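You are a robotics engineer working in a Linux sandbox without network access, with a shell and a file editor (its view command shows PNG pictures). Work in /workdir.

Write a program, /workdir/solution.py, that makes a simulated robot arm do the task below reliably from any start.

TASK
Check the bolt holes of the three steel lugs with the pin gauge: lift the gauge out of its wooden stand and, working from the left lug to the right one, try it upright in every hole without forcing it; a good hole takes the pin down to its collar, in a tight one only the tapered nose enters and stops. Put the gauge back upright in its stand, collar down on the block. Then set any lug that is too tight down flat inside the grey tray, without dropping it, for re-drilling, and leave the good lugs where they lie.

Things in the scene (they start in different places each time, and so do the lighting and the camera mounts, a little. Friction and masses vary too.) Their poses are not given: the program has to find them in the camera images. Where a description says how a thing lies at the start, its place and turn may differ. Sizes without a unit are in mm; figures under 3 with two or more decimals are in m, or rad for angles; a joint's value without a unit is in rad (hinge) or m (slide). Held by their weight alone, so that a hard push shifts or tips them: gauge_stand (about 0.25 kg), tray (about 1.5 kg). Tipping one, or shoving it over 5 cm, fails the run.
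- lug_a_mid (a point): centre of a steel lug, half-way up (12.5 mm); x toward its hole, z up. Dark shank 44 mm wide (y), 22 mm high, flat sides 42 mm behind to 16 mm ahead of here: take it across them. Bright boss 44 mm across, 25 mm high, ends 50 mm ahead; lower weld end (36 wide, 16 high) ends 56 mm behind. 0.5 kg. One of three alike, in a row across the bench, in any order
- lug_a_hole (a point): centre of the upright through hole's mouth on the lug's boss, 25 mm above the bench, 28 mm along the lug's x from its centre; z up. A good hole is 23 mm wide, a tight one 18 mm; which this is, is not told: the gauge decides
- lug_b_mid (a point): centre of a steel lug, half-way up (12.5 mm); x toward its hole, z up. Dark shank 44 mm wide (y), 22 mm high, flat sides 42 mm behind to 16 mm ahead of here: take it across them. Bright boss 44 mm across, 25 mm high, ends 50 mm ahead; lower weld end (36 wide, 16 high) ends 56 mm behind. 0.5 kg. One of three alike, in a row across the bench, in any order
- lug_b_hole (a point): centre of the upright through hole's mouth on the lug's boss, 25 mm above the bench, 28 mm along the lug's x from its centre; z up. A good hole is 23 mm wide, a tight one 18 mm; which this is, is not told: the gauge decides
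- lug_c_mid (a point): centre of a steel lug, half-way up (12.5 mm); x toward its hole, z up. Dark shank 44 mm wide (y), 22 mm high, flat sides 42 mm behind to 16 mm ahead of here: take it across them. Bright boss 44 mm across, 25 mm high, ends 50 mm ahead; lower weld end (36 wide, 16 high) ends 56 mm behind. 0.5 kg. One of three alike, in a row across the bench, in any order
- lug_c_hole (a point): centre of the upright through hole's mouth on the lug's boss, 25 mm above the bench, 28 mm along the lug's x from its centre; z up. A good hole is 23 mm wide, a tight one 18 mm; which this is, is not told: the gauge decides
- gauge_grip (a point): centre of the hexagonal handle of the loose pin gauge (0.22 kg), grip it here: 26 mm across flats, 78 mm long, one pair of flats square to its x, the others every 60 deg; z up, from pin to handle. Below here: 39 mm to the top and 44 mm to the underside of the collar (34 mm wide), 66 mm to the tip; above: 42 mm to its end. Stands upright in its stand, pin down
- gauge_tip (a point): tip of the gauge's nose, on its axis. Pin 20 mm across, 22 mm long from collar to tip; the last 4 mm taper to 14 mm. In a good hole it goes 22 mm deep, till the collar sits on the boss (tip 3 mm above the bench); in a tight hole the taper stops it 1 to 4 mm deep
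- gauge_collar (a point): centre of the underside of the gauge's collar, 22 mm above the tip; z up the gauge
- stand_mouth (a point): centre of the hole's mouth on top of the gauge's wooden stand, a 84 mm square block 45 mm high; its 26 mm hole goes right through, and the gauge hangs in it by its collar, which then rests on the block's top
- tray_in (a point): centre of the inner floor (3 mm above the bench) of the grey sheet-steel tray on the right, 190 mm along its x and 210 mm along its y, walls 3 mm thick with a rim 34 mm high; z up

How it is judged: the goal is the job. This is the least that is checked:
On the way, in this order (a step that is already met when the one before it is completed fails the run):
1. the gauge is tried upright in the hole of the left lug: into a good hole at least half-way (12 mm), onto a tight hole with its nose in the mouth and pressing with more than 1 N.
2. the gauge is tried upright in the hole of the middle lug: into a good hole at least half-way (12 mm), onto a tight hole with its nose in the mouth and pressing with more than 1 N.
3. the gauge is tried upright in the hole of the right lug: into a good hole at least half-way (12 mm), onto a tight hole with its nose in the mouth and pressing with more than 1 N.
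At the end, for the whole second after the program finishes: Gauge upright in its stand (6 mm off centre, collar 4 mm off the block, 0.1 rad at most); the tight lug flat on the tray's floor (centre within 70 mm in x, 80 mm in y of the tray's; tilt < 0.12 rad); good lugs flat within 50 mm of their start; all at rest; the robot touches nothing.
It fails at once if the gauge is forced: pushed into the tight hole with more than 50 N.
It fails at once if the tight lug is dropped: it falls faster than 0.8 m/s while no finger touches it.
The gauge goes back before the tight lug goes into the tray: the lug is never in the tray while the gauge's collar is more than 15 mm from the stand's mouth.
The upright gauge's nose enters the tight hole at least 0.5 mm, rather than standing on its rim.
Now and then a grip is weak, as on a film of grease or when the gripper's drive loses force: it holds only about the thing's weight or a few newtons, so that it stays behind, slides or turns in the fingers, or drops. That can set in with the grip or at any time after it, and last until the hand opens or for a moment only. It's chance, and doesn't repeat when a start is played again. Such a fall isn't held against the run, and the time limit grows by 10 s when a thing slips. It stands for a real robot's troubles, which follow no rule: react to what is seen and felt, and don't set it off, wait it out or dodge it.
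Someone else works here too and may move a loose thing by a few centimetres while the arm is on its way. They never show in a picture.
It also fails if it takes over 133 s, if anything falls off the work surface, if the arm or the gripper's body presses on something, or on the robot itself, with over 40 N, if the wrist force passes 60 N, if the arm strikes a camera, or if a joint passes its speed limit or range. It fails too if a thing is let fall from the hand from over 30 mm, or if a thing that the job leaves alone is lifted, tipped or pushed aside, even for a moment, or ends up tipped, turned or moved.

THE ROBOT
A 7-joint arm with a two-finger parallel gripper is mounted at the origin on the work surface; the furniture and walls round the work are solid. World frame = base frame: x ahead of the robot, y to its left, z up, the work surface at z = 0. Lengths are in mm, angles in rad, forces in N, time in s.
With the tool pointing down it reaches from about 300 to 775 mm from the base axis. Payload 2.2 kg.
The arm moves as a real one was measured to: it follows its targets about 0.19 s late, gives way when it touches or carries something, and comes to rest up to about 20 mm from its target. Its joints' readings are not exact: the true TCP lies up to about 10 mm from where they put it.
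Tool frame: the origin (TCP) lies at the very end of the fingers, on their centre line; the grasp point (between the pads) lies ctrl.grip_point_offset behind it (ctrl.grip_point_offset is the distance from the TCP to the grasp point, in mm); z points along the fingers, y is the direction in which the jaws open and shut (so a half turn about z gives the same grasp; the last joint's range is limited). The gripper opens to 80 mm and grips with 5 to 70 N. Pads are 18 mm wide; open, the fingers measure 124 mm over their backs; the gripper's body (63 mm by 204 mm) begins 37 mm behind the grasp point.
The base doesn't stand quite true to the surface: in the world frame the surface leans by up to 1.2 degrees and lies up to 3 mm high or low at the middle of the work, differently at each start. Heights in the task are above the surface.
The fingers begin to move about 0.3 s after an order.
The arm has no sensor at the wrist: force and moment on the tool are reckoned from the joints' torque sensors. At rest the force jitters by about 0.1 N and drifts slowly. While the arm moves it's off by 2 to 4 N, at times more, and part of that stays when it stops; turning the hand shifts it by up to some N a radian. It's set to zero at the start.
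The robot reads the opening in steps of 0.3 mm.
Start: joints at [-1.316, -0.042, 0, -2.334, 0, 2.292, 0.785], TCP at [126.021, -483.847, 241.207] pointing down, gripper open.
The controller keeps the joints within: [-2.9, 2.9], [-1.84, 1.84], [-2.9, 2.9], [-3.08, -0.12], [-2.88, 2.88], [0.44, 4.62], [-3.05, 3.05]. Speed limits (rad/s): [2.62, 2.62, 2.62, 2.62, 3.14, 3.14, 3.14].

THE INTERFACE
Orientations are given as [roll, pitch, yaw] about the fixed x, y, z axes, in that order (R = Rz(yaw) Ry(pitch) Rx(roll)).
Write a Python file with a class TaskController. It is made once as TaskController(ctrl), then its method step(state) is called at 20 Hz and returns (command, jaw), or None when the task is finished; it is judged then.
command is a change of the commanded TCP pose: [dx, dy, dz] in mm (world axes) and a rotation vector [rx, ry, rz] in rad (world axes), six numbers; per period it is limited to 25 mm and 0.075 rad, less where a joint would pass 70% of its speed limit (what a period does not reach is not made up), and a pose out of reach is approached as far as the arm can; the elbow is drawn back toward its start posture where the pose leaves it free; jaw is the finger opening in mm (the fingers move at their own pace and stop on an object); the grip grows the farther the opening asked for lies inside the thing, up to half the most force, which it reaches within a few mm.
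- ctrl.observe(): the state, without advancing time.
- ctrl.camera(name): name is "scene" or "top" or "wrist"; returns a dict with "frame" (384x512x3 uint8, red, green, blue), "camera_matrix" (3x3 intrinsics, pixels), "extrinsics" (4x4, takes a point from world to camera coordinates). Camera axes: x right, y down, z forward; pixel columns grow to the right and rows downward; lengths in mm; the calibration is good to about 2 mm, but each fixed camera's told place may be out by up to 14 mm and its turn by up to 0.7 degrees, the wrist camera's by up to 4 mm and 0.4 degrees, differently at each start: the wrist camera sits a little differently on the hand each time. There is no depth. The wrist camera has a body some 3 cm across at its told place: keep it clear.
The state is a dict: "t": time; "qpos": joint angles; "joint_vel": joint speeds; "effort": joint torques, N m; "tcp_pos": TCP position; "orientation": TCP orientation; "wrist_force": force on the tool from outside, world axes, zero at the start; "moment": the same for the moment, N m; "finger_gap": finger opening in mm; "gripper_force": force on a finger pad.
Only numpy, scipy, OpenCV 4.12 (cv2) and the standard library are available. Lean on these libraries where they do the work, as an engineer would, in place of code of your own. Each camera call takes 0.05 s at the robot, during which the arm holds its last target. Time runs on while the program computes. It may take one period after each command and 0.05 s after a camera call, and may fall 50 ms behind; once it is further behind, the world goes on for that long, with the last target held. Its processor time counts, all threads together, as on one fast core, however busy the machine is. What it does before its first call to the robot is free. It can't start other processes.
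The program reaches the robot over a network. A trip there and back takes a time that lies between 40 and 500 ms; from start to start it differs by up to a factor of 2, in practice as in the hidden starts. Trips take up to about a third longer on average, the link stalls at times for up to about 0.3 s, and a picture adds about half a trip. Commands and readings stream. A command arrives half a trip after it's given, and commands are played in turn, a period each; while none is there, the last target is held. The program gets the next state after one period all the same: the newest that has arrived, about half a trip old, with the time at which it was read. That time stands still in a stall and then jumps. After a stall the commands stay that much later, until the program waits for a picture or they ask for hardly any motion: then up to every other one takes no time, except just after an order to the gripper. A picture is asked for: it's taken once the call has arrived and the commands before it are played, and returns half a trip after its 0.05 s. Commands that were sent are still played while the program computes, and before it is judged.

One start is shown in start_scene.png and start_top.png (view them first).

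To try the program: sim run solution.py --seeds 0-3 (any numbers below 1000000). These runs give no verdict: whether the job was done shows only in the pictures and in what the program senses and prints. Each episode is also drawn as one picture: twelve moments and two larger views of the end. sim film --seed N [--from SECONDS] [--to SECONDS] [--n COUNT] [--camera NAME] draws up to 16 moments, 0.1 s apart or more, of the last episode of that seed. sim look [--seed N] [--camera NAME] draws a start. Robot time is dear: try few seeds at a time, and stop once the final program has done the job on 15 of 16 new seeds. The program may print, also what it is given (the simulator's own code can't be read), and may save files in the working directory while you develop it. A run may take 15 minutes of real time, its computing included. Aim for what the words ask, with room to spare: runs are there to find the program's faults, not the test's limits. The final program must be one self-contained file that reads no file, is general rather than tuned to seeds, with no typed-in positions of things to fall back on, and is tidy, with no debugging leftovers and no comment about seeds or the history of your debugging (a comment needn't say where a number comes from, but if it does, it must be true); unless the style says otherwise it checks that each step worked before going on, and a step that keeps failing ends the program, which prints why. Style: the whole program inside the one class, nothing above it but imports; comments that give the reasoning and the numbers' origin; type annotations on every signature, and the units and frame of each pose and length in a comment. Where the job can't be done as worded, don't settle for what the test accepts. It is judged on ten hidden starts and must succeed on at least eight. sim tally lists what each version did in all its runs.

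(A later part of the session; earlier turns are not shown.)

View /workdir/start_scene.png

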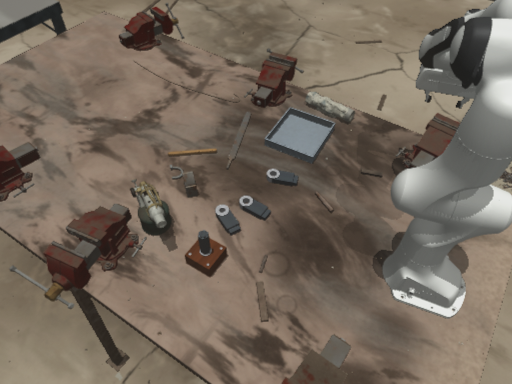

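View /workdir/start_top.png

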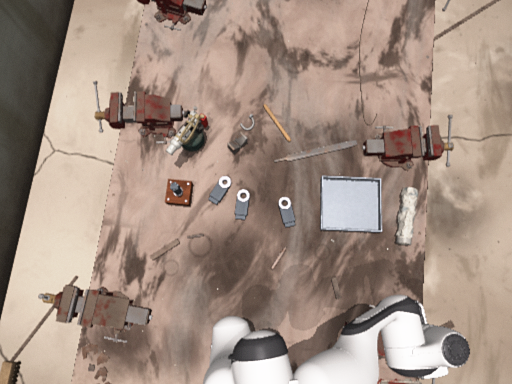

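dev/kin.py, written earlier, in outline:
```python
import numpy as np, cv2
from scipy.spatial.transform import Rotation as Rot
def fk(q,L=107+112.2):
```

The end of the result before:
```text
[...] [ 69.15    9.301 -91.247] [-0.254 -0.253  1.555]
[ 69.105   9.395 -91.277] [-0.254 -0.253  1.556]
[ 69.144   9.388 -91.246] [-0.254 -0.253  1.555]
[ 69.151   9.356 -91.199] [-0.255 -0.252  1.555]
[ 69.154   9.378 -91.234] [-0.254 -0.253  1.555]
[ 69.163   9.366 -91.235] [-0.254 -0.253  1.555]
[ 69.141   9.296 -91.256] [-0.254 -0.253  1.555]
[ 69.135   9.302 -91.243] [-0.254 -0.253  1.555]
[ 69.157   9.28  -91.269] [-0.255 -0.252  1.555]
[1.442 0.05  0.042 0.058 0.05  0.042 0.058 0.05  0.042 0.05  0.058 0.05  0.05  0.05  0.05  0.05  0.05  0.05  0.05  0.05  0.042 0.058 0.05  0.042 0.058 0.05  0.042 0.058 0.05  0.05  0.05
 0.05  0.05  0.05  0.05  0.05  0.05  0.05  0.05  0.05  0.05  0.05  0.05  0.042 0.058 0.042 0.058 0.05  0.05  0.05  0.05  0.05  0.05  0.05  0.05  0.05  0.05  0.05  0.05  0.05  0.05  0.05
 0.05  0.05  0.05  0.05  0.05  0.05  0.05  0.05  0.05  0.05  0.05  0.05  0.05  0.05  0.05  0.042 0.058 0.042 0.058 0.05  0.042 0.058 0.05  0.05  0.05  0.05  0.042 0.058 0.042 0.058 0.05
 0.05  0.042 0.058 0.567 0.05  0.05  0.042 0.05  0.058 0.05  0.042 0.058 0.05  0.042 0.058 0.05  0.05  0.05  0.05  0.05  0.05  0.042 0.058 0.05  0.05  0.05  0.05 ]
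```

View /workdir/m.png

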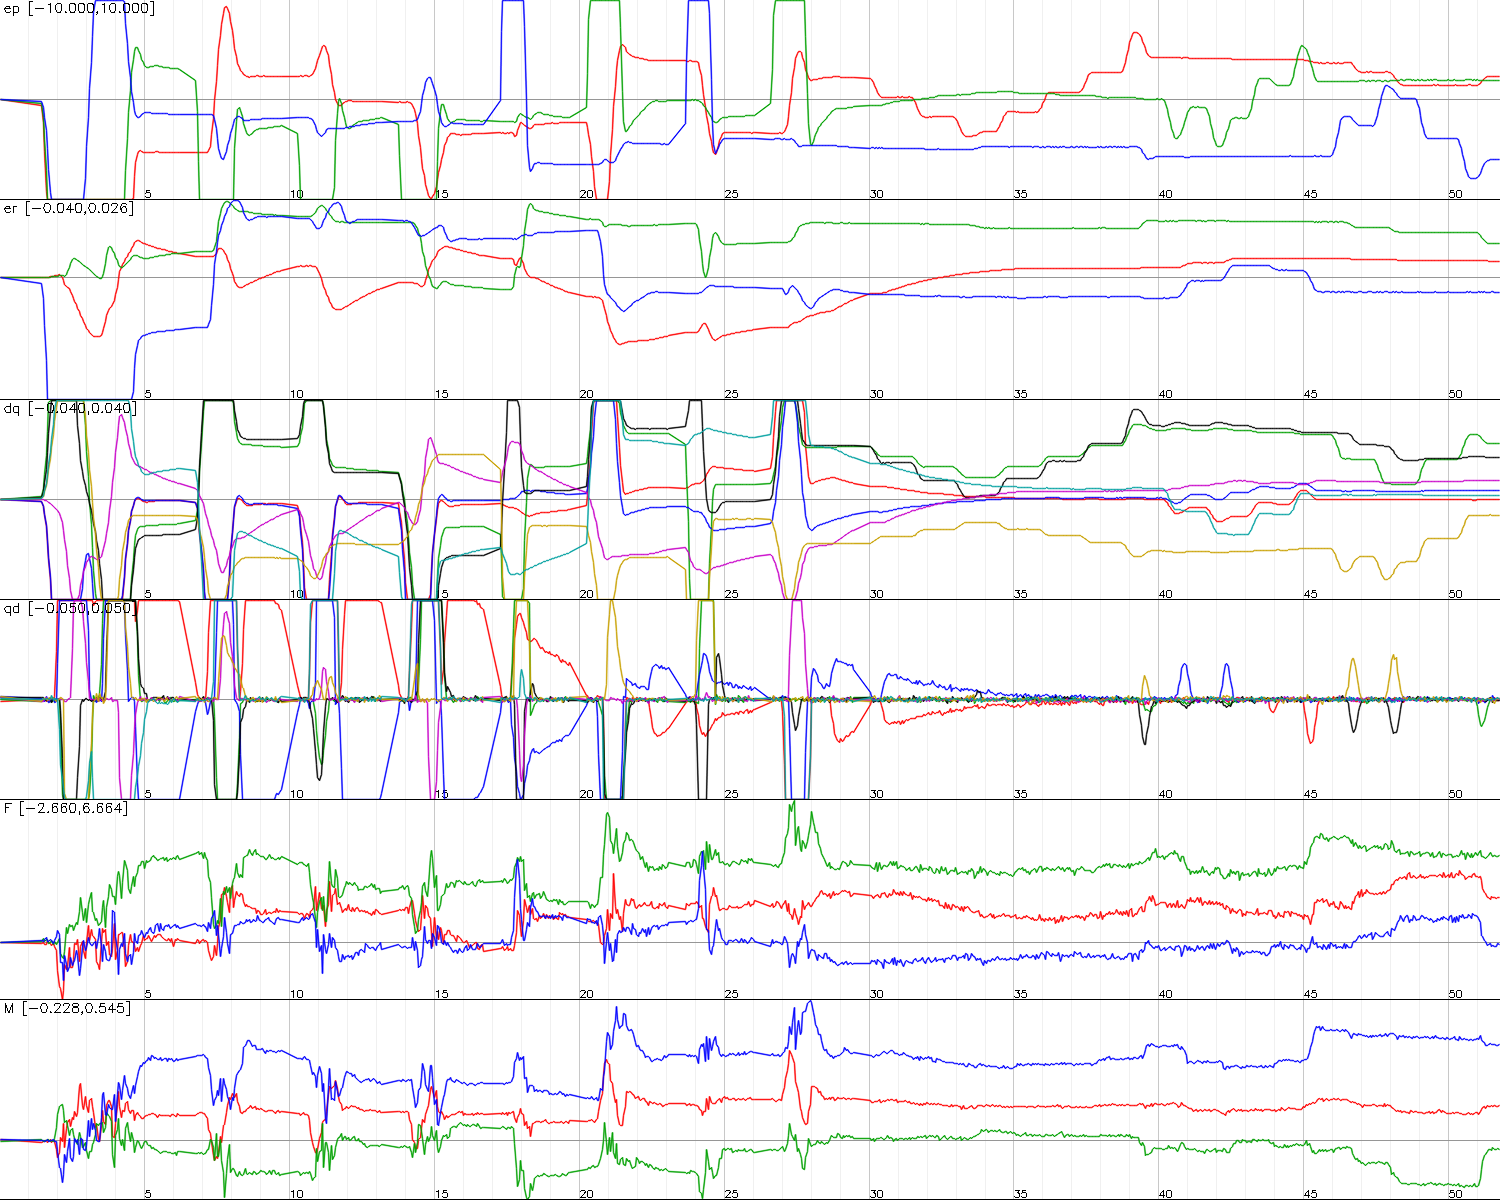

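```bash
cd /workdir/dev; cat > a2.py <<'E'
from kin import *
import pickle
L,P=pickle.load(open('d/p1.pkl','rb'))
def bp(c,uv,z):
    T=np.linalg.inv(c['extrinsics']); d=T[:3,:3]@np.linalg.solve(c['camera_matrix'],[*uv,1]); return T[:3,3]+d*(z-T[2,3])/d[2]
for uv in [(201,22),(178,108),(95,80)]: print(bp(P[6][1],uv,45))
for uv in [(173,-0),(143,120),(24,81)]: print(bp(P[7][1],uv,45))
print(bp(P[6][1],(99,42),131))
print('lugs',bp(P[6][1],(295,83),25),bp(P[7][1],(307,84),25),bp(P[5][1],(76,73),25),bp(P[8][1],(49,125),25))
print(bp(P[4][1],(162,93),25),bp(P[5][1],(361,98),25),bp(P[10][1],(150,175),25),bp(P[8][1],(422,146),25))
print(bp(P[3][1],(161,103),25),bp(P[4][1],(366,113),25))
print(bp(P[0][1],(191,187),25),bp(P[0][1],(254,188),25),bp(P[0][1],(300,190),25),bp(P[0][1],(160,181),45))
q=L[600][0]['qpos']; T,J=fk(q,107)
K=np.diag([40,30,50,25,35,25,10])+J.T@np.diag([750,750,750,15,15,15])@J
print(K)
t=np.array([l[0]['t'] for l in L]);Q=np.array([l[0]['qpos'] for l in L])
for tt in np.arange(37,52,1.4): 
    i=np.searchsorted(t,tt); print(tt,L[i][1],(Q[i]-Q[np.searchsorted(t,37)])*1000)
E
python3 a2.py
```

```text
[576.562 280.37   45.   ]
[516.676 299.747  45.   ]
[536.165 360.294  45.   ]
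[575.455 280.6    45.   ]
[516.702 300.211  45.   ]
[536.031 360.655  45.   ]
[557.505 320.448 131.   ]
lugs [535.39  210.214  25.   ] [535.718 209.691  25.   ] [538.093 210.888  25.   ] [538.37  211.872  25.   ]
[526.212 -14.751  25.   ] [523.417 -14.231  25.   ] [525.609 -13.853  25.   ] [523.739 -14.783  25.   ]
[ 515.66  -178.302   25.   ] [ 513.894 -179.109   25.   ]
[516.488 227.318  25.   ] [508.725   6.759  25.   ] [ 498.56  -153.941   25.   ] [536.068 332.117  45.   ]
[[ 247.794   -1.299  212.93     1.409  -22.432   -0.577  -14.998]
 [  -1.299  249.479    0.182 -183.078   -0.166  -57.966    0.028]
 [ 212.93     0.182  269.388    0.094  -20.257   -1.076  -14.495]
 [   1.409 -183.078    0.094  251.659   -0.163   70.169   -0.127]
 [ -22.432   -0.166  -20.257   -0.163   50.443    0.      13.076]
 [  -0.577  -57.966   -1.076   70.169    0.      54.395    0.   ]
 [ -14.998    0.028  -14.495   -0.127   13.076    0.      25.   ]]
37.0 [502. -50. 100.] [0. 0. 0. 0. 0. 0. 0.]
38.4 [500. -50. 100.] [-1.683 -0.043  1.183  0.036 -0.596  0.022 -0.011]
39.8 [496. -50. 100.] [-3.067 -1.97   1.825 -6.478 -1.047  2.044 -0.028]
41.199999999999996 [496. -46. 100.] [-3.449 -3.057  7.93  -7.835 -1.186  2.319 -0.007]
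42.599999999999994 [496. -42. 100.] [-3.4   -3.829 13.208 -9.048 -1.185  2.798  0.008]
43.99999999999999 [496. -46. 100.] [-4.67  -3.879 13.173 -9.067 -1.17   2.895  0.017]
45.39999999999999 [496. -50. 100.] [-11.789  -3.86   13.173  -9.084  -1.19    2.989  -0.023]
46.79999999999999 [496. -50.  96.] [-12.074  -3.871  13.18  -12.715  -1.137   8.373  -0.033]
48.19999999999999 [496. -50.  92.] [-12.084  -3.861  13.157 -17.722  -1.181  14.954  -0.038]
49.59999999999999 [496. -50.  96.] [-12.097  -3.895  13.184 -18.971  -1.195  16.383  -0.022]
50.999999999999986 [496. -50. 100.] [-12.094  -4.23   13.191 -18.973  -1.224  16.372  -0.032]
```

```bash
cd /workdir; cat > dev/p2.py <<'E'
import numpy as np, cv2, pickle, time
from scipy.spatial.transform import Rotation as Rot
DH=[(0,333,0),(0,0,-np.pi/2),(0,316,np.pi/2),(82.5,0,np.pi/2),(-82.5,384,-np.pi/2),(0,0,np.pi/2),(88,0,np.pi/2)]
def fk(q,L=107+112.2):
    T=np.eye(4); zs=[];ps=[]
    for (a,d,al),t in zip(DH,q):
        ca,sa,c,s=np.cos(al),np.sin(al),np.cos(t),np.sin(t)
        T=T@np.array([[c,-s,0,a],[s*ca,c*ca,-sa,-d*sa],[s*sa,c*sa,ca,d*ca],[0,0,0,1]])
        zs.append(T[:3,2]);ps.append(T[:3,3])
    E=np.eye(4);E[:3,:3]=Rot.from_euler('z',-np.pi/4).as_matrix();E[2,3]=L
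    T=T@E
    J=np.array([np.r_[np.cross(z,T[:3,3]-p)/1000,z] for z,p in zip(zs,ps)]).T
    return T,J
class TaskController:
    def __init__(s, ctrl):
        s.c=ctrl; s.log=[]; s.pics=[]; s.g=s.run(); s.st=ctrl.observe()
        np.set_printoptions(precision=3,suppress=True,linewidth=150)
        s.p=np.array(s.st['tcp_pos'],float); s.R=Rot.from_euler('xyz',s.st['orientation']); s.jaw=80
        s.ps=s.p.copy(); s.Rs=s.R; s.A=np.zeros(6); s.wave=[1,-1]; s.k=0
    def step(s,st):
        s.st=st
        try: next(s.g)
        except StopIteration:
            pickle.dump((s.log,s.pics),open('/workdir/dev/d/p2.pkl','wb')); return None
        s.k+=1; d=s.A*s.wave[s.k%len(s.wave)]
        p=s.p+d[:3]; R=Rot.from_rotvec(d[3:])*s.R
        c=np.r_[p-s.ps,(R*s.Rs.inv()).as_rotvec()]; s.ps,s.Rs=p,R
        s.log.append((dict(st),s.p.copy(),s.R.as_rotvec(),c,s.jaw))
        return c,s.jaw
    def pic(s,n):
        c=s.c.camera(n); o=s.c.observe(); s.pics.append((n,c,o)); return c
    def move(s,p,yaw,v=250,tilt=0):
        R=Rot.from_euler('xyz',[np.pi,tilt,yaw]); d=np.array(p)-s.p; r=(R*s.R.inv()).as_rotvec()
        n=int(max(np.linalg.norm(d)/v,np.linalg.norm(r)/0.8,.15)*20*1.5)
        u=np.diff((1-np.cos(np.linspace(0,np.pi,n+1)))/2)
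        for k in u:
            s.p=s.p+d*k; s.R=Rot.from_rotvec(r*k)*s.R
            yield
    def wait(s,t):
        for _ in range(int(t*20)): yield
    def dith(s,a,wave):
        q=s.st['qpos'];_,J=fk(q,107)
        K=np.diag([40,30,50,25,35,25,10])+J.T@np.diag([750,750,750,15,15,15])@J
        dq=np.linalg.solve(K,np.array([1.0,-1.1,1.0,1.2,-0.6,0.5,-0.45])*a)
        s.A=fk(q)[1]@dq*[1000,1000,1000,1,1,1]; s.wave=wave; print(s.st['t'],a,wave,s.A)
    def err(s):
        print(round(s.st['t'],2),s.p,s.st['tcp_pos']-s.p,(Rot.from_euler('xyz',s.st['orientation'])*s.R.inv()).as_rotvec(),s.st['wrist_force'],s.st['finger_gap'],s.st['gripper_force'])
    def run(s):
        yield from s.move([300,-350,300],-0.8,400)
        yield from s.move([520,100,230],0,400)
        for a,w in ((1.5,[1,-1]),(2.2,[1,-1]),(1.5,[1,1,-1,-1]),(2.2,[1,1,-1,-1])):
            s.dith(a,w); yield from s.wait(1.5); s.err()
            for d in ([2,2,0],[-2,-2,0],[0,0,-10],[0,0,10]):
                yield from s.move(s.p+d,0); yield from s.wait(1); s.err()
        s.dith(1.5,[1,1,-1,-1])
        yield from s.move([530,320,230],0); yield from s.wait(1); s.err(); s.pic('wrist')
        yield from s.move([556,320,170],-0.3); yield from s.wait(1); s.err(); s.pic('wrist')
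        yield from s.move([556,320,135],-0.3); yield from s.wait(1); s.err(); s.pic('wrist')
        yield from s.move([556,320,95],-0.3); yield from s.wait(1); s.err(); s.pic('wrist')
        s.A*=0; s.jaw=0; yield from s.wait(2); s.err(); s.pic('wrist')
        s.dith(1.5,[1,1,-1,-1])
        yield from s.move([556,320,145],-0.3); yield from s.wait(1); s.err(); s.pic('wrist')
        yield from s.move([536,210,145],-0.3); yield from s.wait(1); s.err(); s.pic('wrist')
        yield from s.move([536,210,115],-0.3); yield from s.wait(1); s.err(); s.pic('wrist')
        yield from s.move([536,210,110],-0.3); yield from s.wait(1); s.err(); s.pic('wrist')
        s.pic('scene');s.pic('top')
E
time sim run dev/p2.py --seeds 1; cd dev; cat > a3.py <<'E'
from kin import *
import pickle,sys
L,P=pickle.load(open(sys.argv[1],'rb'))
im=[p[1]['frame'][...,::-1] for p in P]; im+=[im[0]*0]*(-len(im)%3)
cv2.imwrite('../m2.png',np.vstack([np.hstack(im[i:i+3]) for i in range(0,len(im),3)]))
t=np.array([l[0]['t'] for l in L])
g=lambda k:np.array([l[0][k] for l in L])
pc=np.array([l[1] for l in L]); 
er=np.array([(Rot.from_euler('xyz',l[0]['orientation'])*Rot.from_rotvec(l[2]).inv()).as_rotvec() for l in L])
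ep=g('tcp_pos')-pc
plot([('ep',t,np.clip(ep,-10,10)),('er',t,np.clip(er,-.04,.04)),('qd',t,np.clip(g('joint_vel'),-.1,.1)),('F',t,g('wrist_force')),('gap',t,np.c_[g('finger_gap'),g('gripper_force')])],'../m.png')
E
python3 a3.py d/p2.pkl
```

View /workdir/m.png

View /workdir/m2.png

```text
seed 1: ran (48.63 s)
  peaks (forces smoothed over 0.04 s; joint_speed as a share of its limit): {'wrist_N': 4.15, 'joint_speed': 0.23}
  printed:
    2.65 1.5 [1, -1] [ 2.591  1.137  3.822 -0.014 -0.014  0.033]
    4.15 [520. 100. 230.] [-4.677 -2.526 -1.365] [-0.006  0.007  0.003] [ 0.456  4.964 -0.818] 79.884 0.0
    5.35 [522. 102. 230.] [-5.292 -2.514 -0.731] [-0.006  0.005  0.001] [ 0.491  4.079 -0.089] 79.884 0.0
    6.55 [520. 100. 230.] [-2.735 -1.62  -1.397] [-0.005  0.006 -0.001] [-0.095  4.4    0.521] 79.884 0.0
    7.75 [520. 100. 220.] [-2.014 -1.42   0.429] [-0.005  0.012  0.   ] [0.084 3.005 1.637] 79.884 0.0
    8.95 [520. 100. 230.] [ 0.432 -0.857 -6.411] [-0.003  0.004  0.   ] [-0.514  3.156  0.484] 79.884 0.0
    8.95 2.2 [1, -1] [ 4.45   2.524  5.059 -0.011 -0.022  0.048]
    10.45 [520. 100. 230.] [ 1.966 -0.686 -4.359] [-0.003 -0.001  0.002] [0.547 2.953 0.898] 79.884 0.0
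    11.65 [522. 102. 230.] [ 0.863 -0.986 -3.105] [-0.003 -0.004  0.002] [ 1.818  2.396 -0.044] 79.884 0.0
    12.85 [520. 100. 230.] [ 2.327 -0.614 -3.949] [-0.003 -0.002  0.001] [1.393 3.193 1.437] 79.884 0.0
    14.05 [520. 100. 220.] [-0.983 -1.237  0.216] [-0.005  0.01   0.002] [2.198 3.95  0.683] 79.884 0.0
    15.24 [520. 100. 230.] [ 1.544 -0.76  -6.098] [-0.004  0.001  0.001] [ 0.676  3.515 -1.578] 79.884 0.0
    15.2417 1.5 [1, 1, -1, -1] [ 3.011  1.736  3.46  -0.007 -0.015  0.033]
    16.74 [520. 100. 230.] [ 2.272 -0.222 -4.283] [ 0.001  0.001 -0.011] [-0.039  3.861  0.419] 79.884 0.0
    17.95 [522. 102. 230.] [ 1.063 -0.573 -3.208] [ 0.001 -0.    -0.011] [ 0.102  3.995 -0.006] 79.884 0.0
    19.14 [520. 100. 230.] [ 2.482  0.014 -3.826] [-0.     0.002 -0.011] [1.612 2.734 0.6  ] 79.884 0.0
    20.35 [520. 100. 220.] [-0.672 -0.722 -0.301] [-0.002  0.013 -0.012] [1.317 2.111 0.224] 79.884 0.0
    21.55 [520. 100. 230.] [ 2.464 -0.142 -5.609] [ 0.     0.002 -0.012] [ 1.517  2.765 -0.363] 79.884 0.0
    21.55 2.2 [1, 1, -1, -1] [ 4.403  2.536  5.065 -0.011 -0.022  0.048]
    23.04 [520. 100. 230.] [ 2.155 -0.431 -4.452] [ 0.004  0.007 -0.03 ] [1.137 4.438 0.795] 79.884 0.0
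    24.25 [522. 102. 230.] [ 1.077 -0.764 -3.319] [ 0.004  0.005 -0.029] [ 0.668  3.671 -0.019] 79.884 0.0
    25.45 [520. 100. 230.] [ 2.121 -0.293 -4.428] [ 0.004  0.009 -0.029] [1.63  4.372 0.527] 79.884 0.0
    26.65 [520. 100. 220.] [-1.948 -1.147 -1.502] [ 0.001  0.022 -0.029] [ 2.062  3.249 -0.209] 79.884 0.0
    27.84 [520. 100. 230.] [ 2.872 -0.318 -5.5  ] [ 0.004  0.008 -0.03 ] [ 1.239  3.649 -0.912] 79.884 0.0
    27.8417 1.5 [1, 1, -1, -1] [ 3.015  1.7    3.429 -0.007 -0.015  0.033]
    30.15 [530. 320. 230.] [-0.764 -1.448 -2.404] [ 0.015  0.005 -0.04 ] [0.178 3.494 0.707] 79.884 0.0
    32.23 [556. 320. 170.] [-2.944 -2.438 -2.632] [-0.004  0.008  0.023] [ 0.373  2.398 -0.683] 79.884 0.0
    33.96 [556. 320. 135.] [-1.144 -1.244 -4.205] [-0.007  0.011  0.021] [ 1.083  2.824 -0.169] 79.884 0.0
    35.67 [556. 320.  95.] [-1.405 -1.163 -3.788] [-0.006  0.01   0.021] [0.691 2.99  0.636] 79.884 0.0
    38.18 [556. 320.  95.] [-0.02  -0.526 -2.624] [-0.009  0.004  0.028] [0.126 3.055 0.431] 25.704 34.95062021958023
    38.1833 1.5 [1, 1, -1, -1] [ 2.901  3.231  2.537  0.    -0.014  0.032]
    40.01 [556. 320. 145.] [ 2.055  0.119 -8.992] [-0.001 -0.004  0.016] [ 0.771  3.518 -2.805] 25.704 34.942491336027615
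    42.18 [536. 210. 145.] [  2.753  -1.228 -10.571] [-0.013  0.018  0.017] [ 1.111  2.172 -2.246] 25.704 34.943037669305696
    43.91 [536. 210. 115.] [-1.99  -1.487 -6.996] [-0.009  0.014  0.018] [ 2.464  2.029 -2.73 ] 25.704 34.942962427293196
    45.63 [536. 210. 110.] [-2.375 -1.356 -5.234] [-0.007  0.012  0.018] [ 2.077  2.744 -2.965] 25.704 34.94284539407828
seed 1 drawn, picture: /workdir/pics/film_2_1.png
1 run

real	3m13.695s
user	0m0.042s
sys	0m0.023s
```

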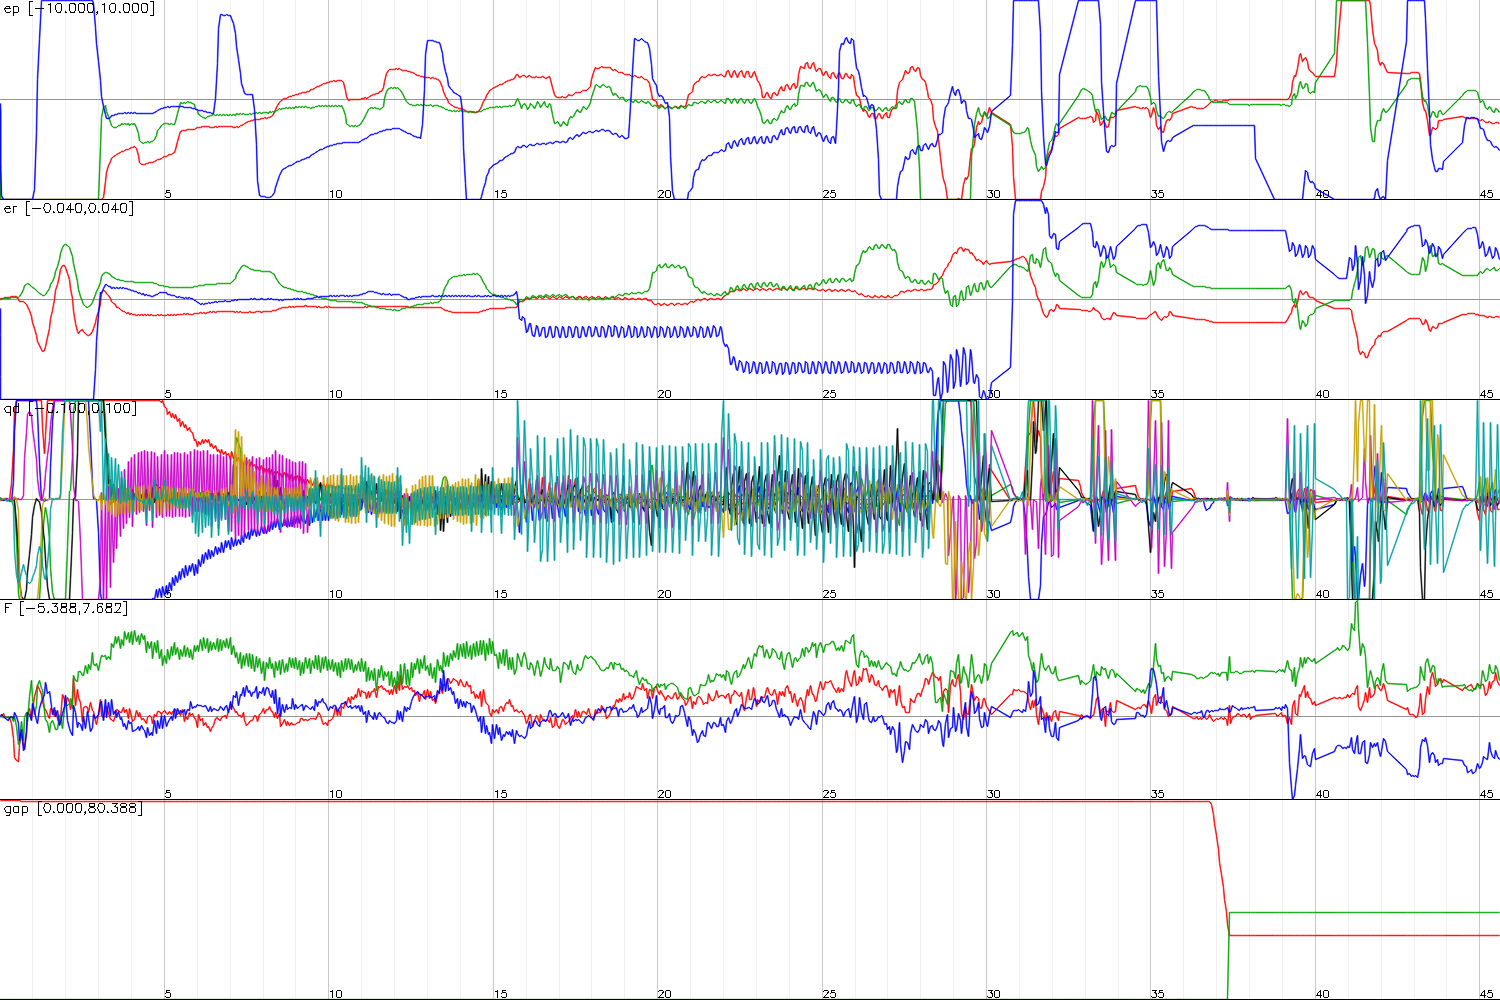

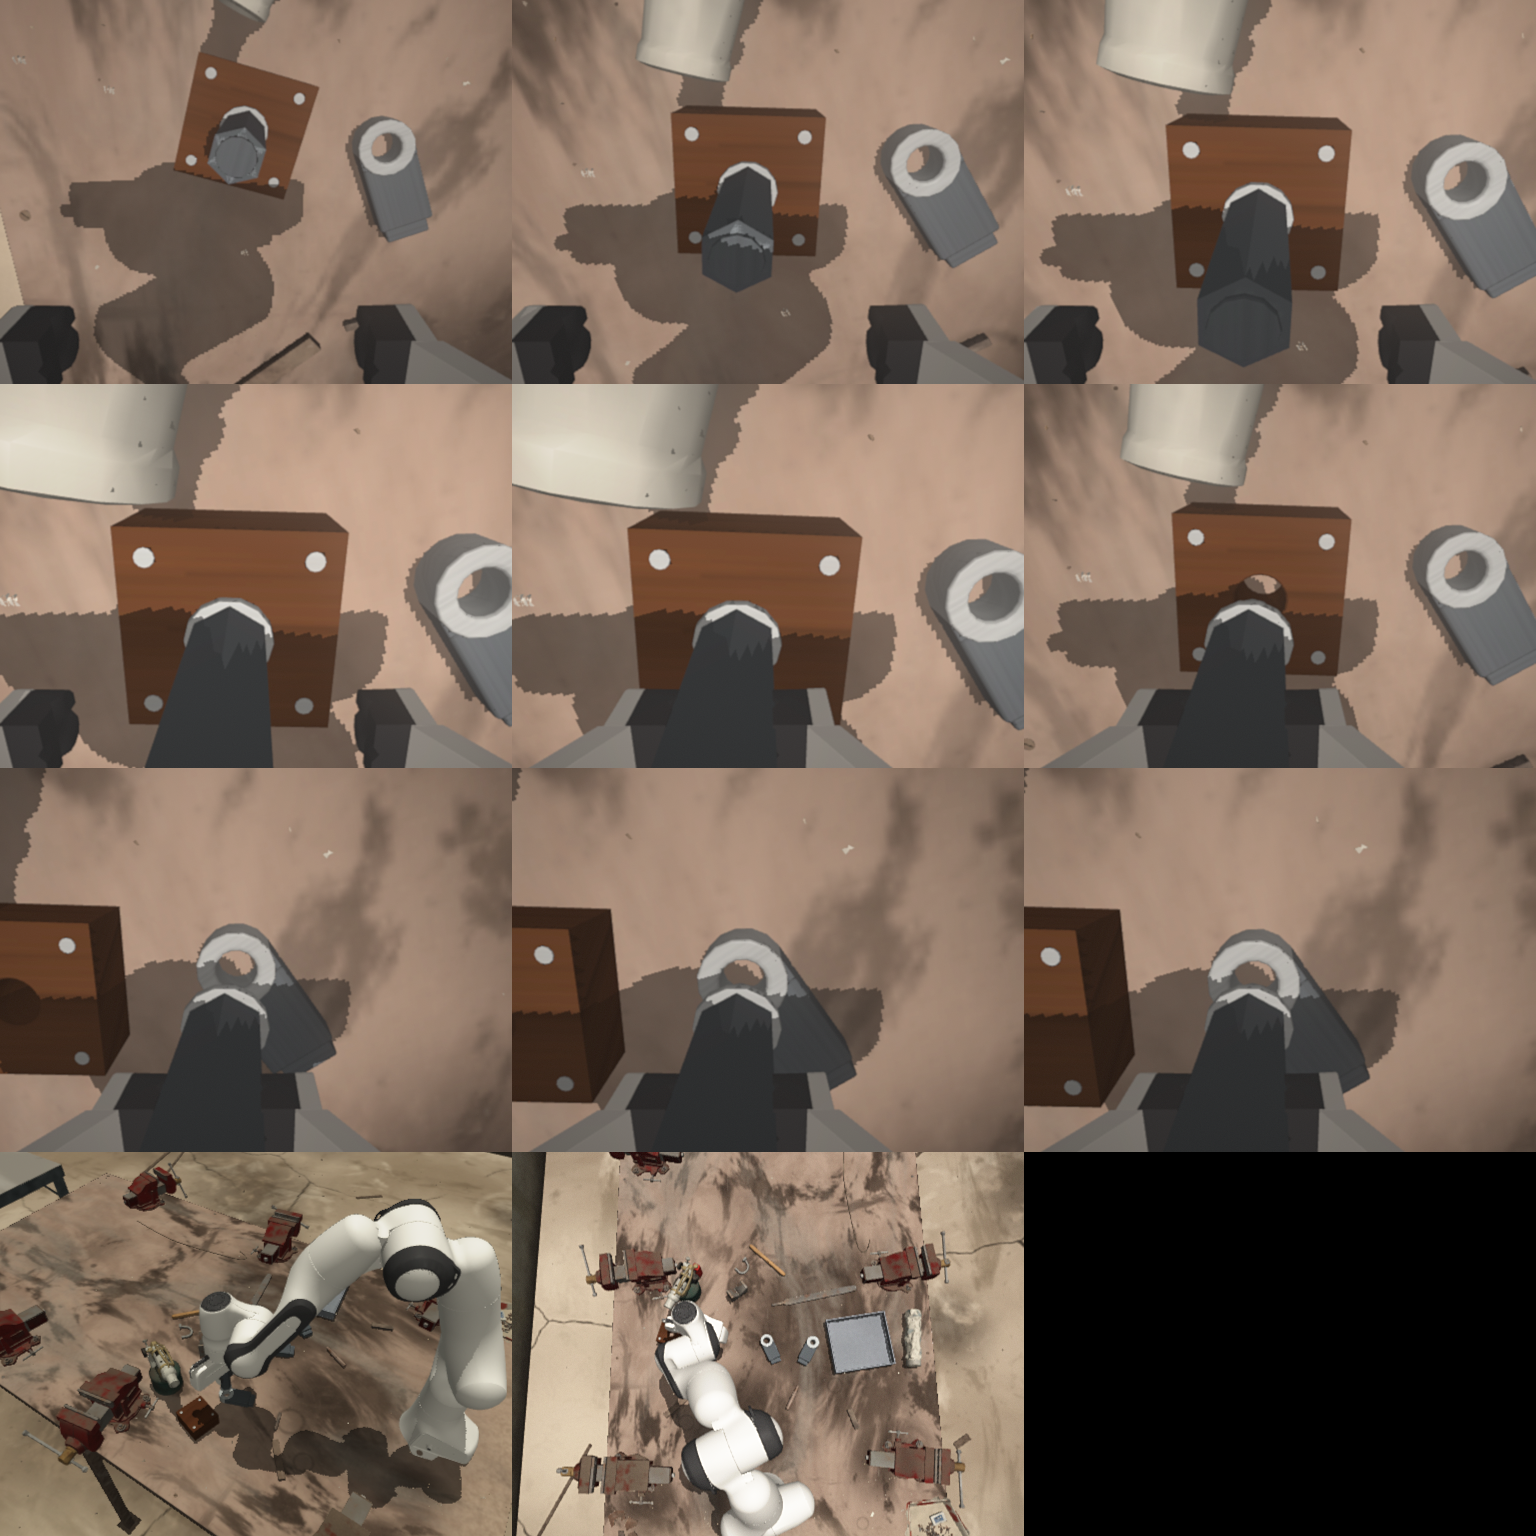

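```bash
cd /workdir/dev; which gcc cc g++ clang tcc; python3 -m pip list 2>/dev/null; cat > a4.py <<'E'
from kin import *
import pickle
L,P=pickle.load(open('d/p2.pkl','rb'))
def tri(obs):
    A=np.zeros((3,3));b=np.zeros(3)
    for c,uv in obs:
        T=np.linalg.inv(c['extrinsics']); d=T[:3,:3]@np.linalg.solve(c['camera_matrix'],[*uv,1]); d/=np.linalg.norm(d)
        N=np.eye(3)-np.outer(d,d);A+=N;b+=N@T[:3,3]
    return np.linalg.solve(A,b)
print(tri([(P[1][1],(214,80)),(P[2][1],(206,94)),(P[3][1],(172,118)),(P[0][1],(262,19))]))
print(tri([(P[1][1],(125,62)),(P[2][1],(74,66)),(P[0][1],(222,3))]))
cv2.imwrite('../m.png',np.vstack([np.hstack([cv2.resize(P[i][1]['frame'][130:290,150:330,::-1],None,fx=4,fy=4,interpolation=cv2.INTER_CUBIC) for i in r]) for r in ((5,6),(7,8))]))
L1,P1=pickle.load(open('d/p1.pkl','rb'))
a=cv2.resize(P1[0][1]['frame'][80:240,100:340,::-1],None,fx=5,fy=5,interpolation=cv2.INTER_CUBIC)
b=cv2.resize(P1[1][1]['frame'][160:300,100:340,::-1],None,fx=5,fy=5,interpolation=cv2.INTER_CUBIC)
cv2.imwrite('../m2.png',np.vstack([a,b]))
E
python3 a4.py
```

View /workdir/m.png

View /workdir/m2.png

```text
[616.739 303.568 132.309]
[625.723 320.462 153.998]
which: no gcc in (/usr/local/sbin:/usr/local/bin:/usr/sbin:/usr/bin:/sbin:/bin)
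which: no cc in (/usr/local/sbin:/usr/local/bin:/usr/sbin:/usr/bin:/sbin:/bin)
which: no g++ in (/usr/local/sbin:/usr/local/bin:/usr/sbin:/usr/bin:/sbin:/bin)
which: no clang in (/usr/local/sbin:/usr/local/bin:/usr/sbin:/usr/bin:/sbin:/bin)
which: no tcc in (/usr/local/sbin:/usr/local/bin:/usr/sbin:/usr/bin:/sbin:/bin)
```

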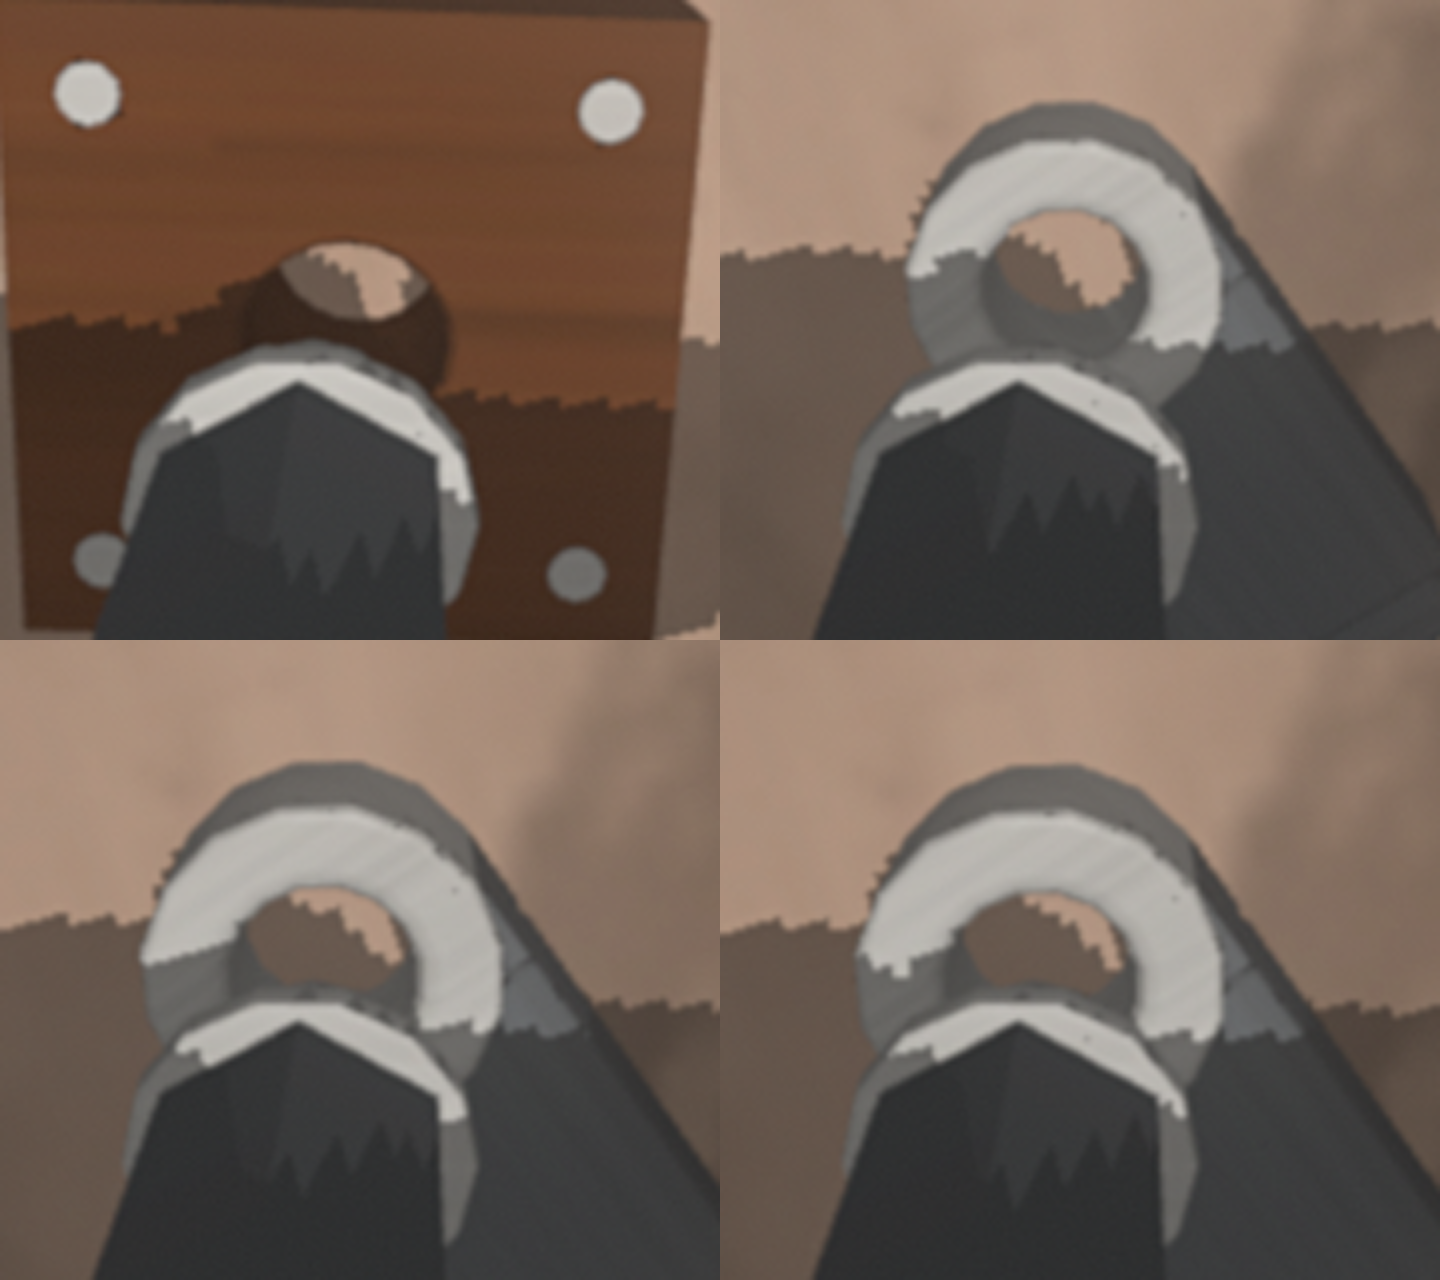

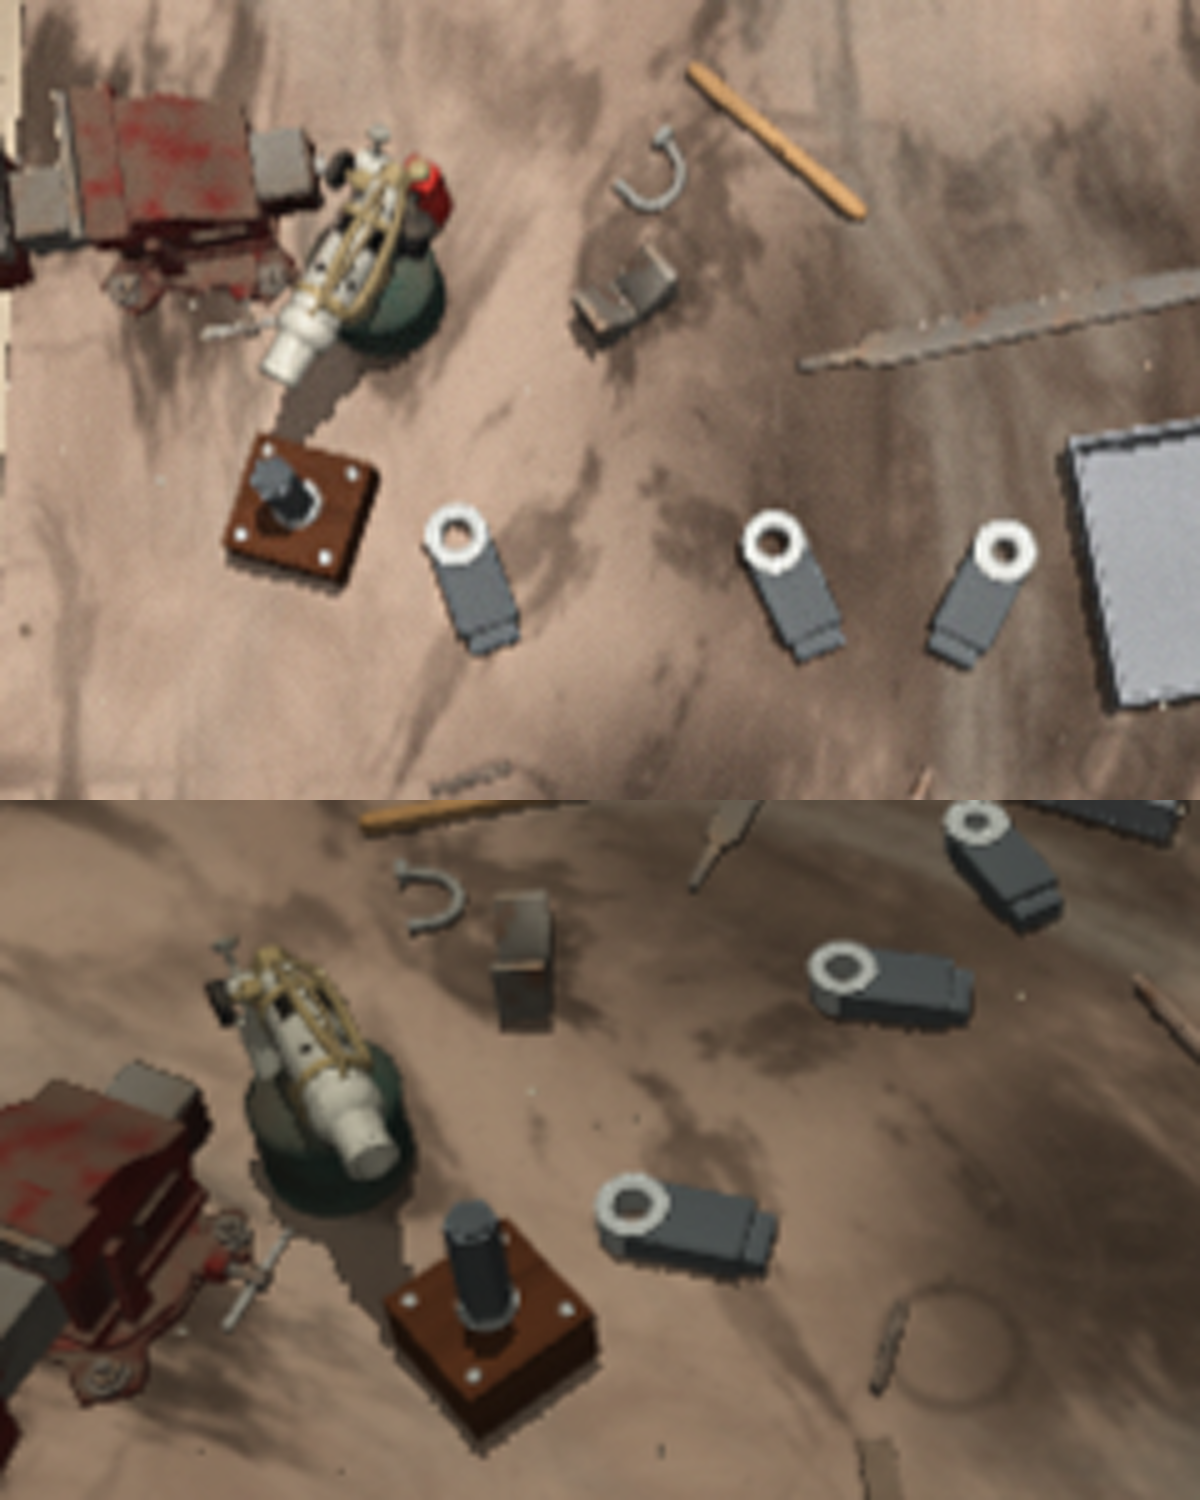

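```bash
cd /workdir/dev; cat > fit.py <<'E'
from kin import *
import pickle,sys
ms=[4.97,.647,3.229,3.588,1.226,1.667,.7355+.9]
com=[(.0039,.002,-.0476),(-.003,-.0287,.0035),(.0275,.039,-.0665),(-.053,.104,.0275),(-.012,.041,-.038),(.06,-.014,-.0105),(.005,-.002,.11)]
In=[(.7,.7,.009),(.008,.028,.026),(.037,.036,.011),(.026,.0196,.028),(.0355,.029,.0086),(.002,.0044,.0054),(.017,.015,.008)]
def mass(q):
    T=np.eye(4);zs=[];ps=[];M=np.zeros((7,7))
    for i,((a,d,al),t) in enumerate(zip(DH,q)):
        ca,sa,c,s=np.cos(al),np.sin(al),np.cos(t),np.sin(t)
        T=T@np.array([[c,-s,0,a/1e3],[s*ca,c*ca,-sa,-d*sa/1e3],[s*sa,c*sa,ca,d*ca/1e3],[0,0,0,1]])
        zs.append(T[:3,2]);ps.append(T[:3,3]);p=T[:3,:3]@com[i]+T[:3,3]
        Jv=np.zeros((3,7));Jw=np.zeros((3,7));Jv[:,:i+1]=np.cross(zs,p-np.array(ps)).T;Jw[:,:i+1]=np.array(zs).T
        M+=ms[i]*Jv.T@Jv+Jw.T@T[:3,:3]@np.diag(In[i])@T[:3,:3].T@Jw
    return M
def ikstep(q,p,R,g,cap=1):
    for it in range(3):
        T,J=fk(q);e=np.r_[(p-T[:3,3])/1e3,(R*Rot.from_matrix(T[:3,:3]).inv()).as_rotvec()];Ji=np.linalg.pinv(J)
        d=Ji@e
        if it==0:
            n=np.zeros(7);n[2]=-q[2]*g;d+=(np.eye(7)-Ji@J)@n
        q=q+d
    return q
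def load(fn,g,tmax):
    L,P=pickle.load(open(fn,'rb'));L=[l for l in L if l[0]['t']<tmax]
    q=np.array([-1.316,-.039,0,-2.334,0,2.293,.785]);T,_=fk(L[0][0]['qpos']);
    if len(L[0])>3:
        p=L[0][0]['tcp_pos'].copy();R=Rot.from_euler('xyz',L[0][0]['orientation']);C=[]
        for l in L:
            c=l[3];r=c[3:]*min(1,.075/(np.linalg.norm(c[3:])+1e-12));p=p+c[:3]*min(1,25/(np.linalg.norm(c[:3])+1e-9));R=Rot.from_rotvec(r)*R;C.append((p,R))
    else: C=[(l[1],Rot.from_rotvec(l[2])) for l in L[1:]+L[-1:]]
    QT=[]
    for p,R in C: q=ikstep(q,p,R,g);QT.append(q)
    t=np.array([l[0]['t'] for l in L]);return t,np.array([l[0]['qpos'] for l in L]),np.array(QT),L
if __name__=='__main__':
    S=[]
    for fn,tm in(('d/p1.pkl',51),('d/p2.pkl',30)):
      for g in (.05,.1):
        t,Q,QT,L=load(fn,g,tm);S.append((f'q3 {g}',t,np.c_[Q[:,2],QT[:,2]]))
      S.append(('dq',t,np.clip(Q-QT,-.04,.04)))
      print(t[:14])
    plot(S,'../m.png')
E
python3 fit.py; cd ..; time (for s in $(seq 10 49); do sim look --seed $s --camera top; done | tail -2)
```

View /workdir/m.png

```text
[0.    1.442 1.492 1.533 1.592 1.642 1.683 1.742 1.792 1.833 1.883 1.942 1.992 2.042]
[0.    0.    0.    0.    0.05  0.1   0.15  0.2   0.25  0.292 0.35  0.4   0.45  0.5  ]
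picture: /workdir/pics/look_47.png
picture: /workdir/pics/look_48.png

real	6m6.568s
user	0m2.509s
sys	0m0.687s
```

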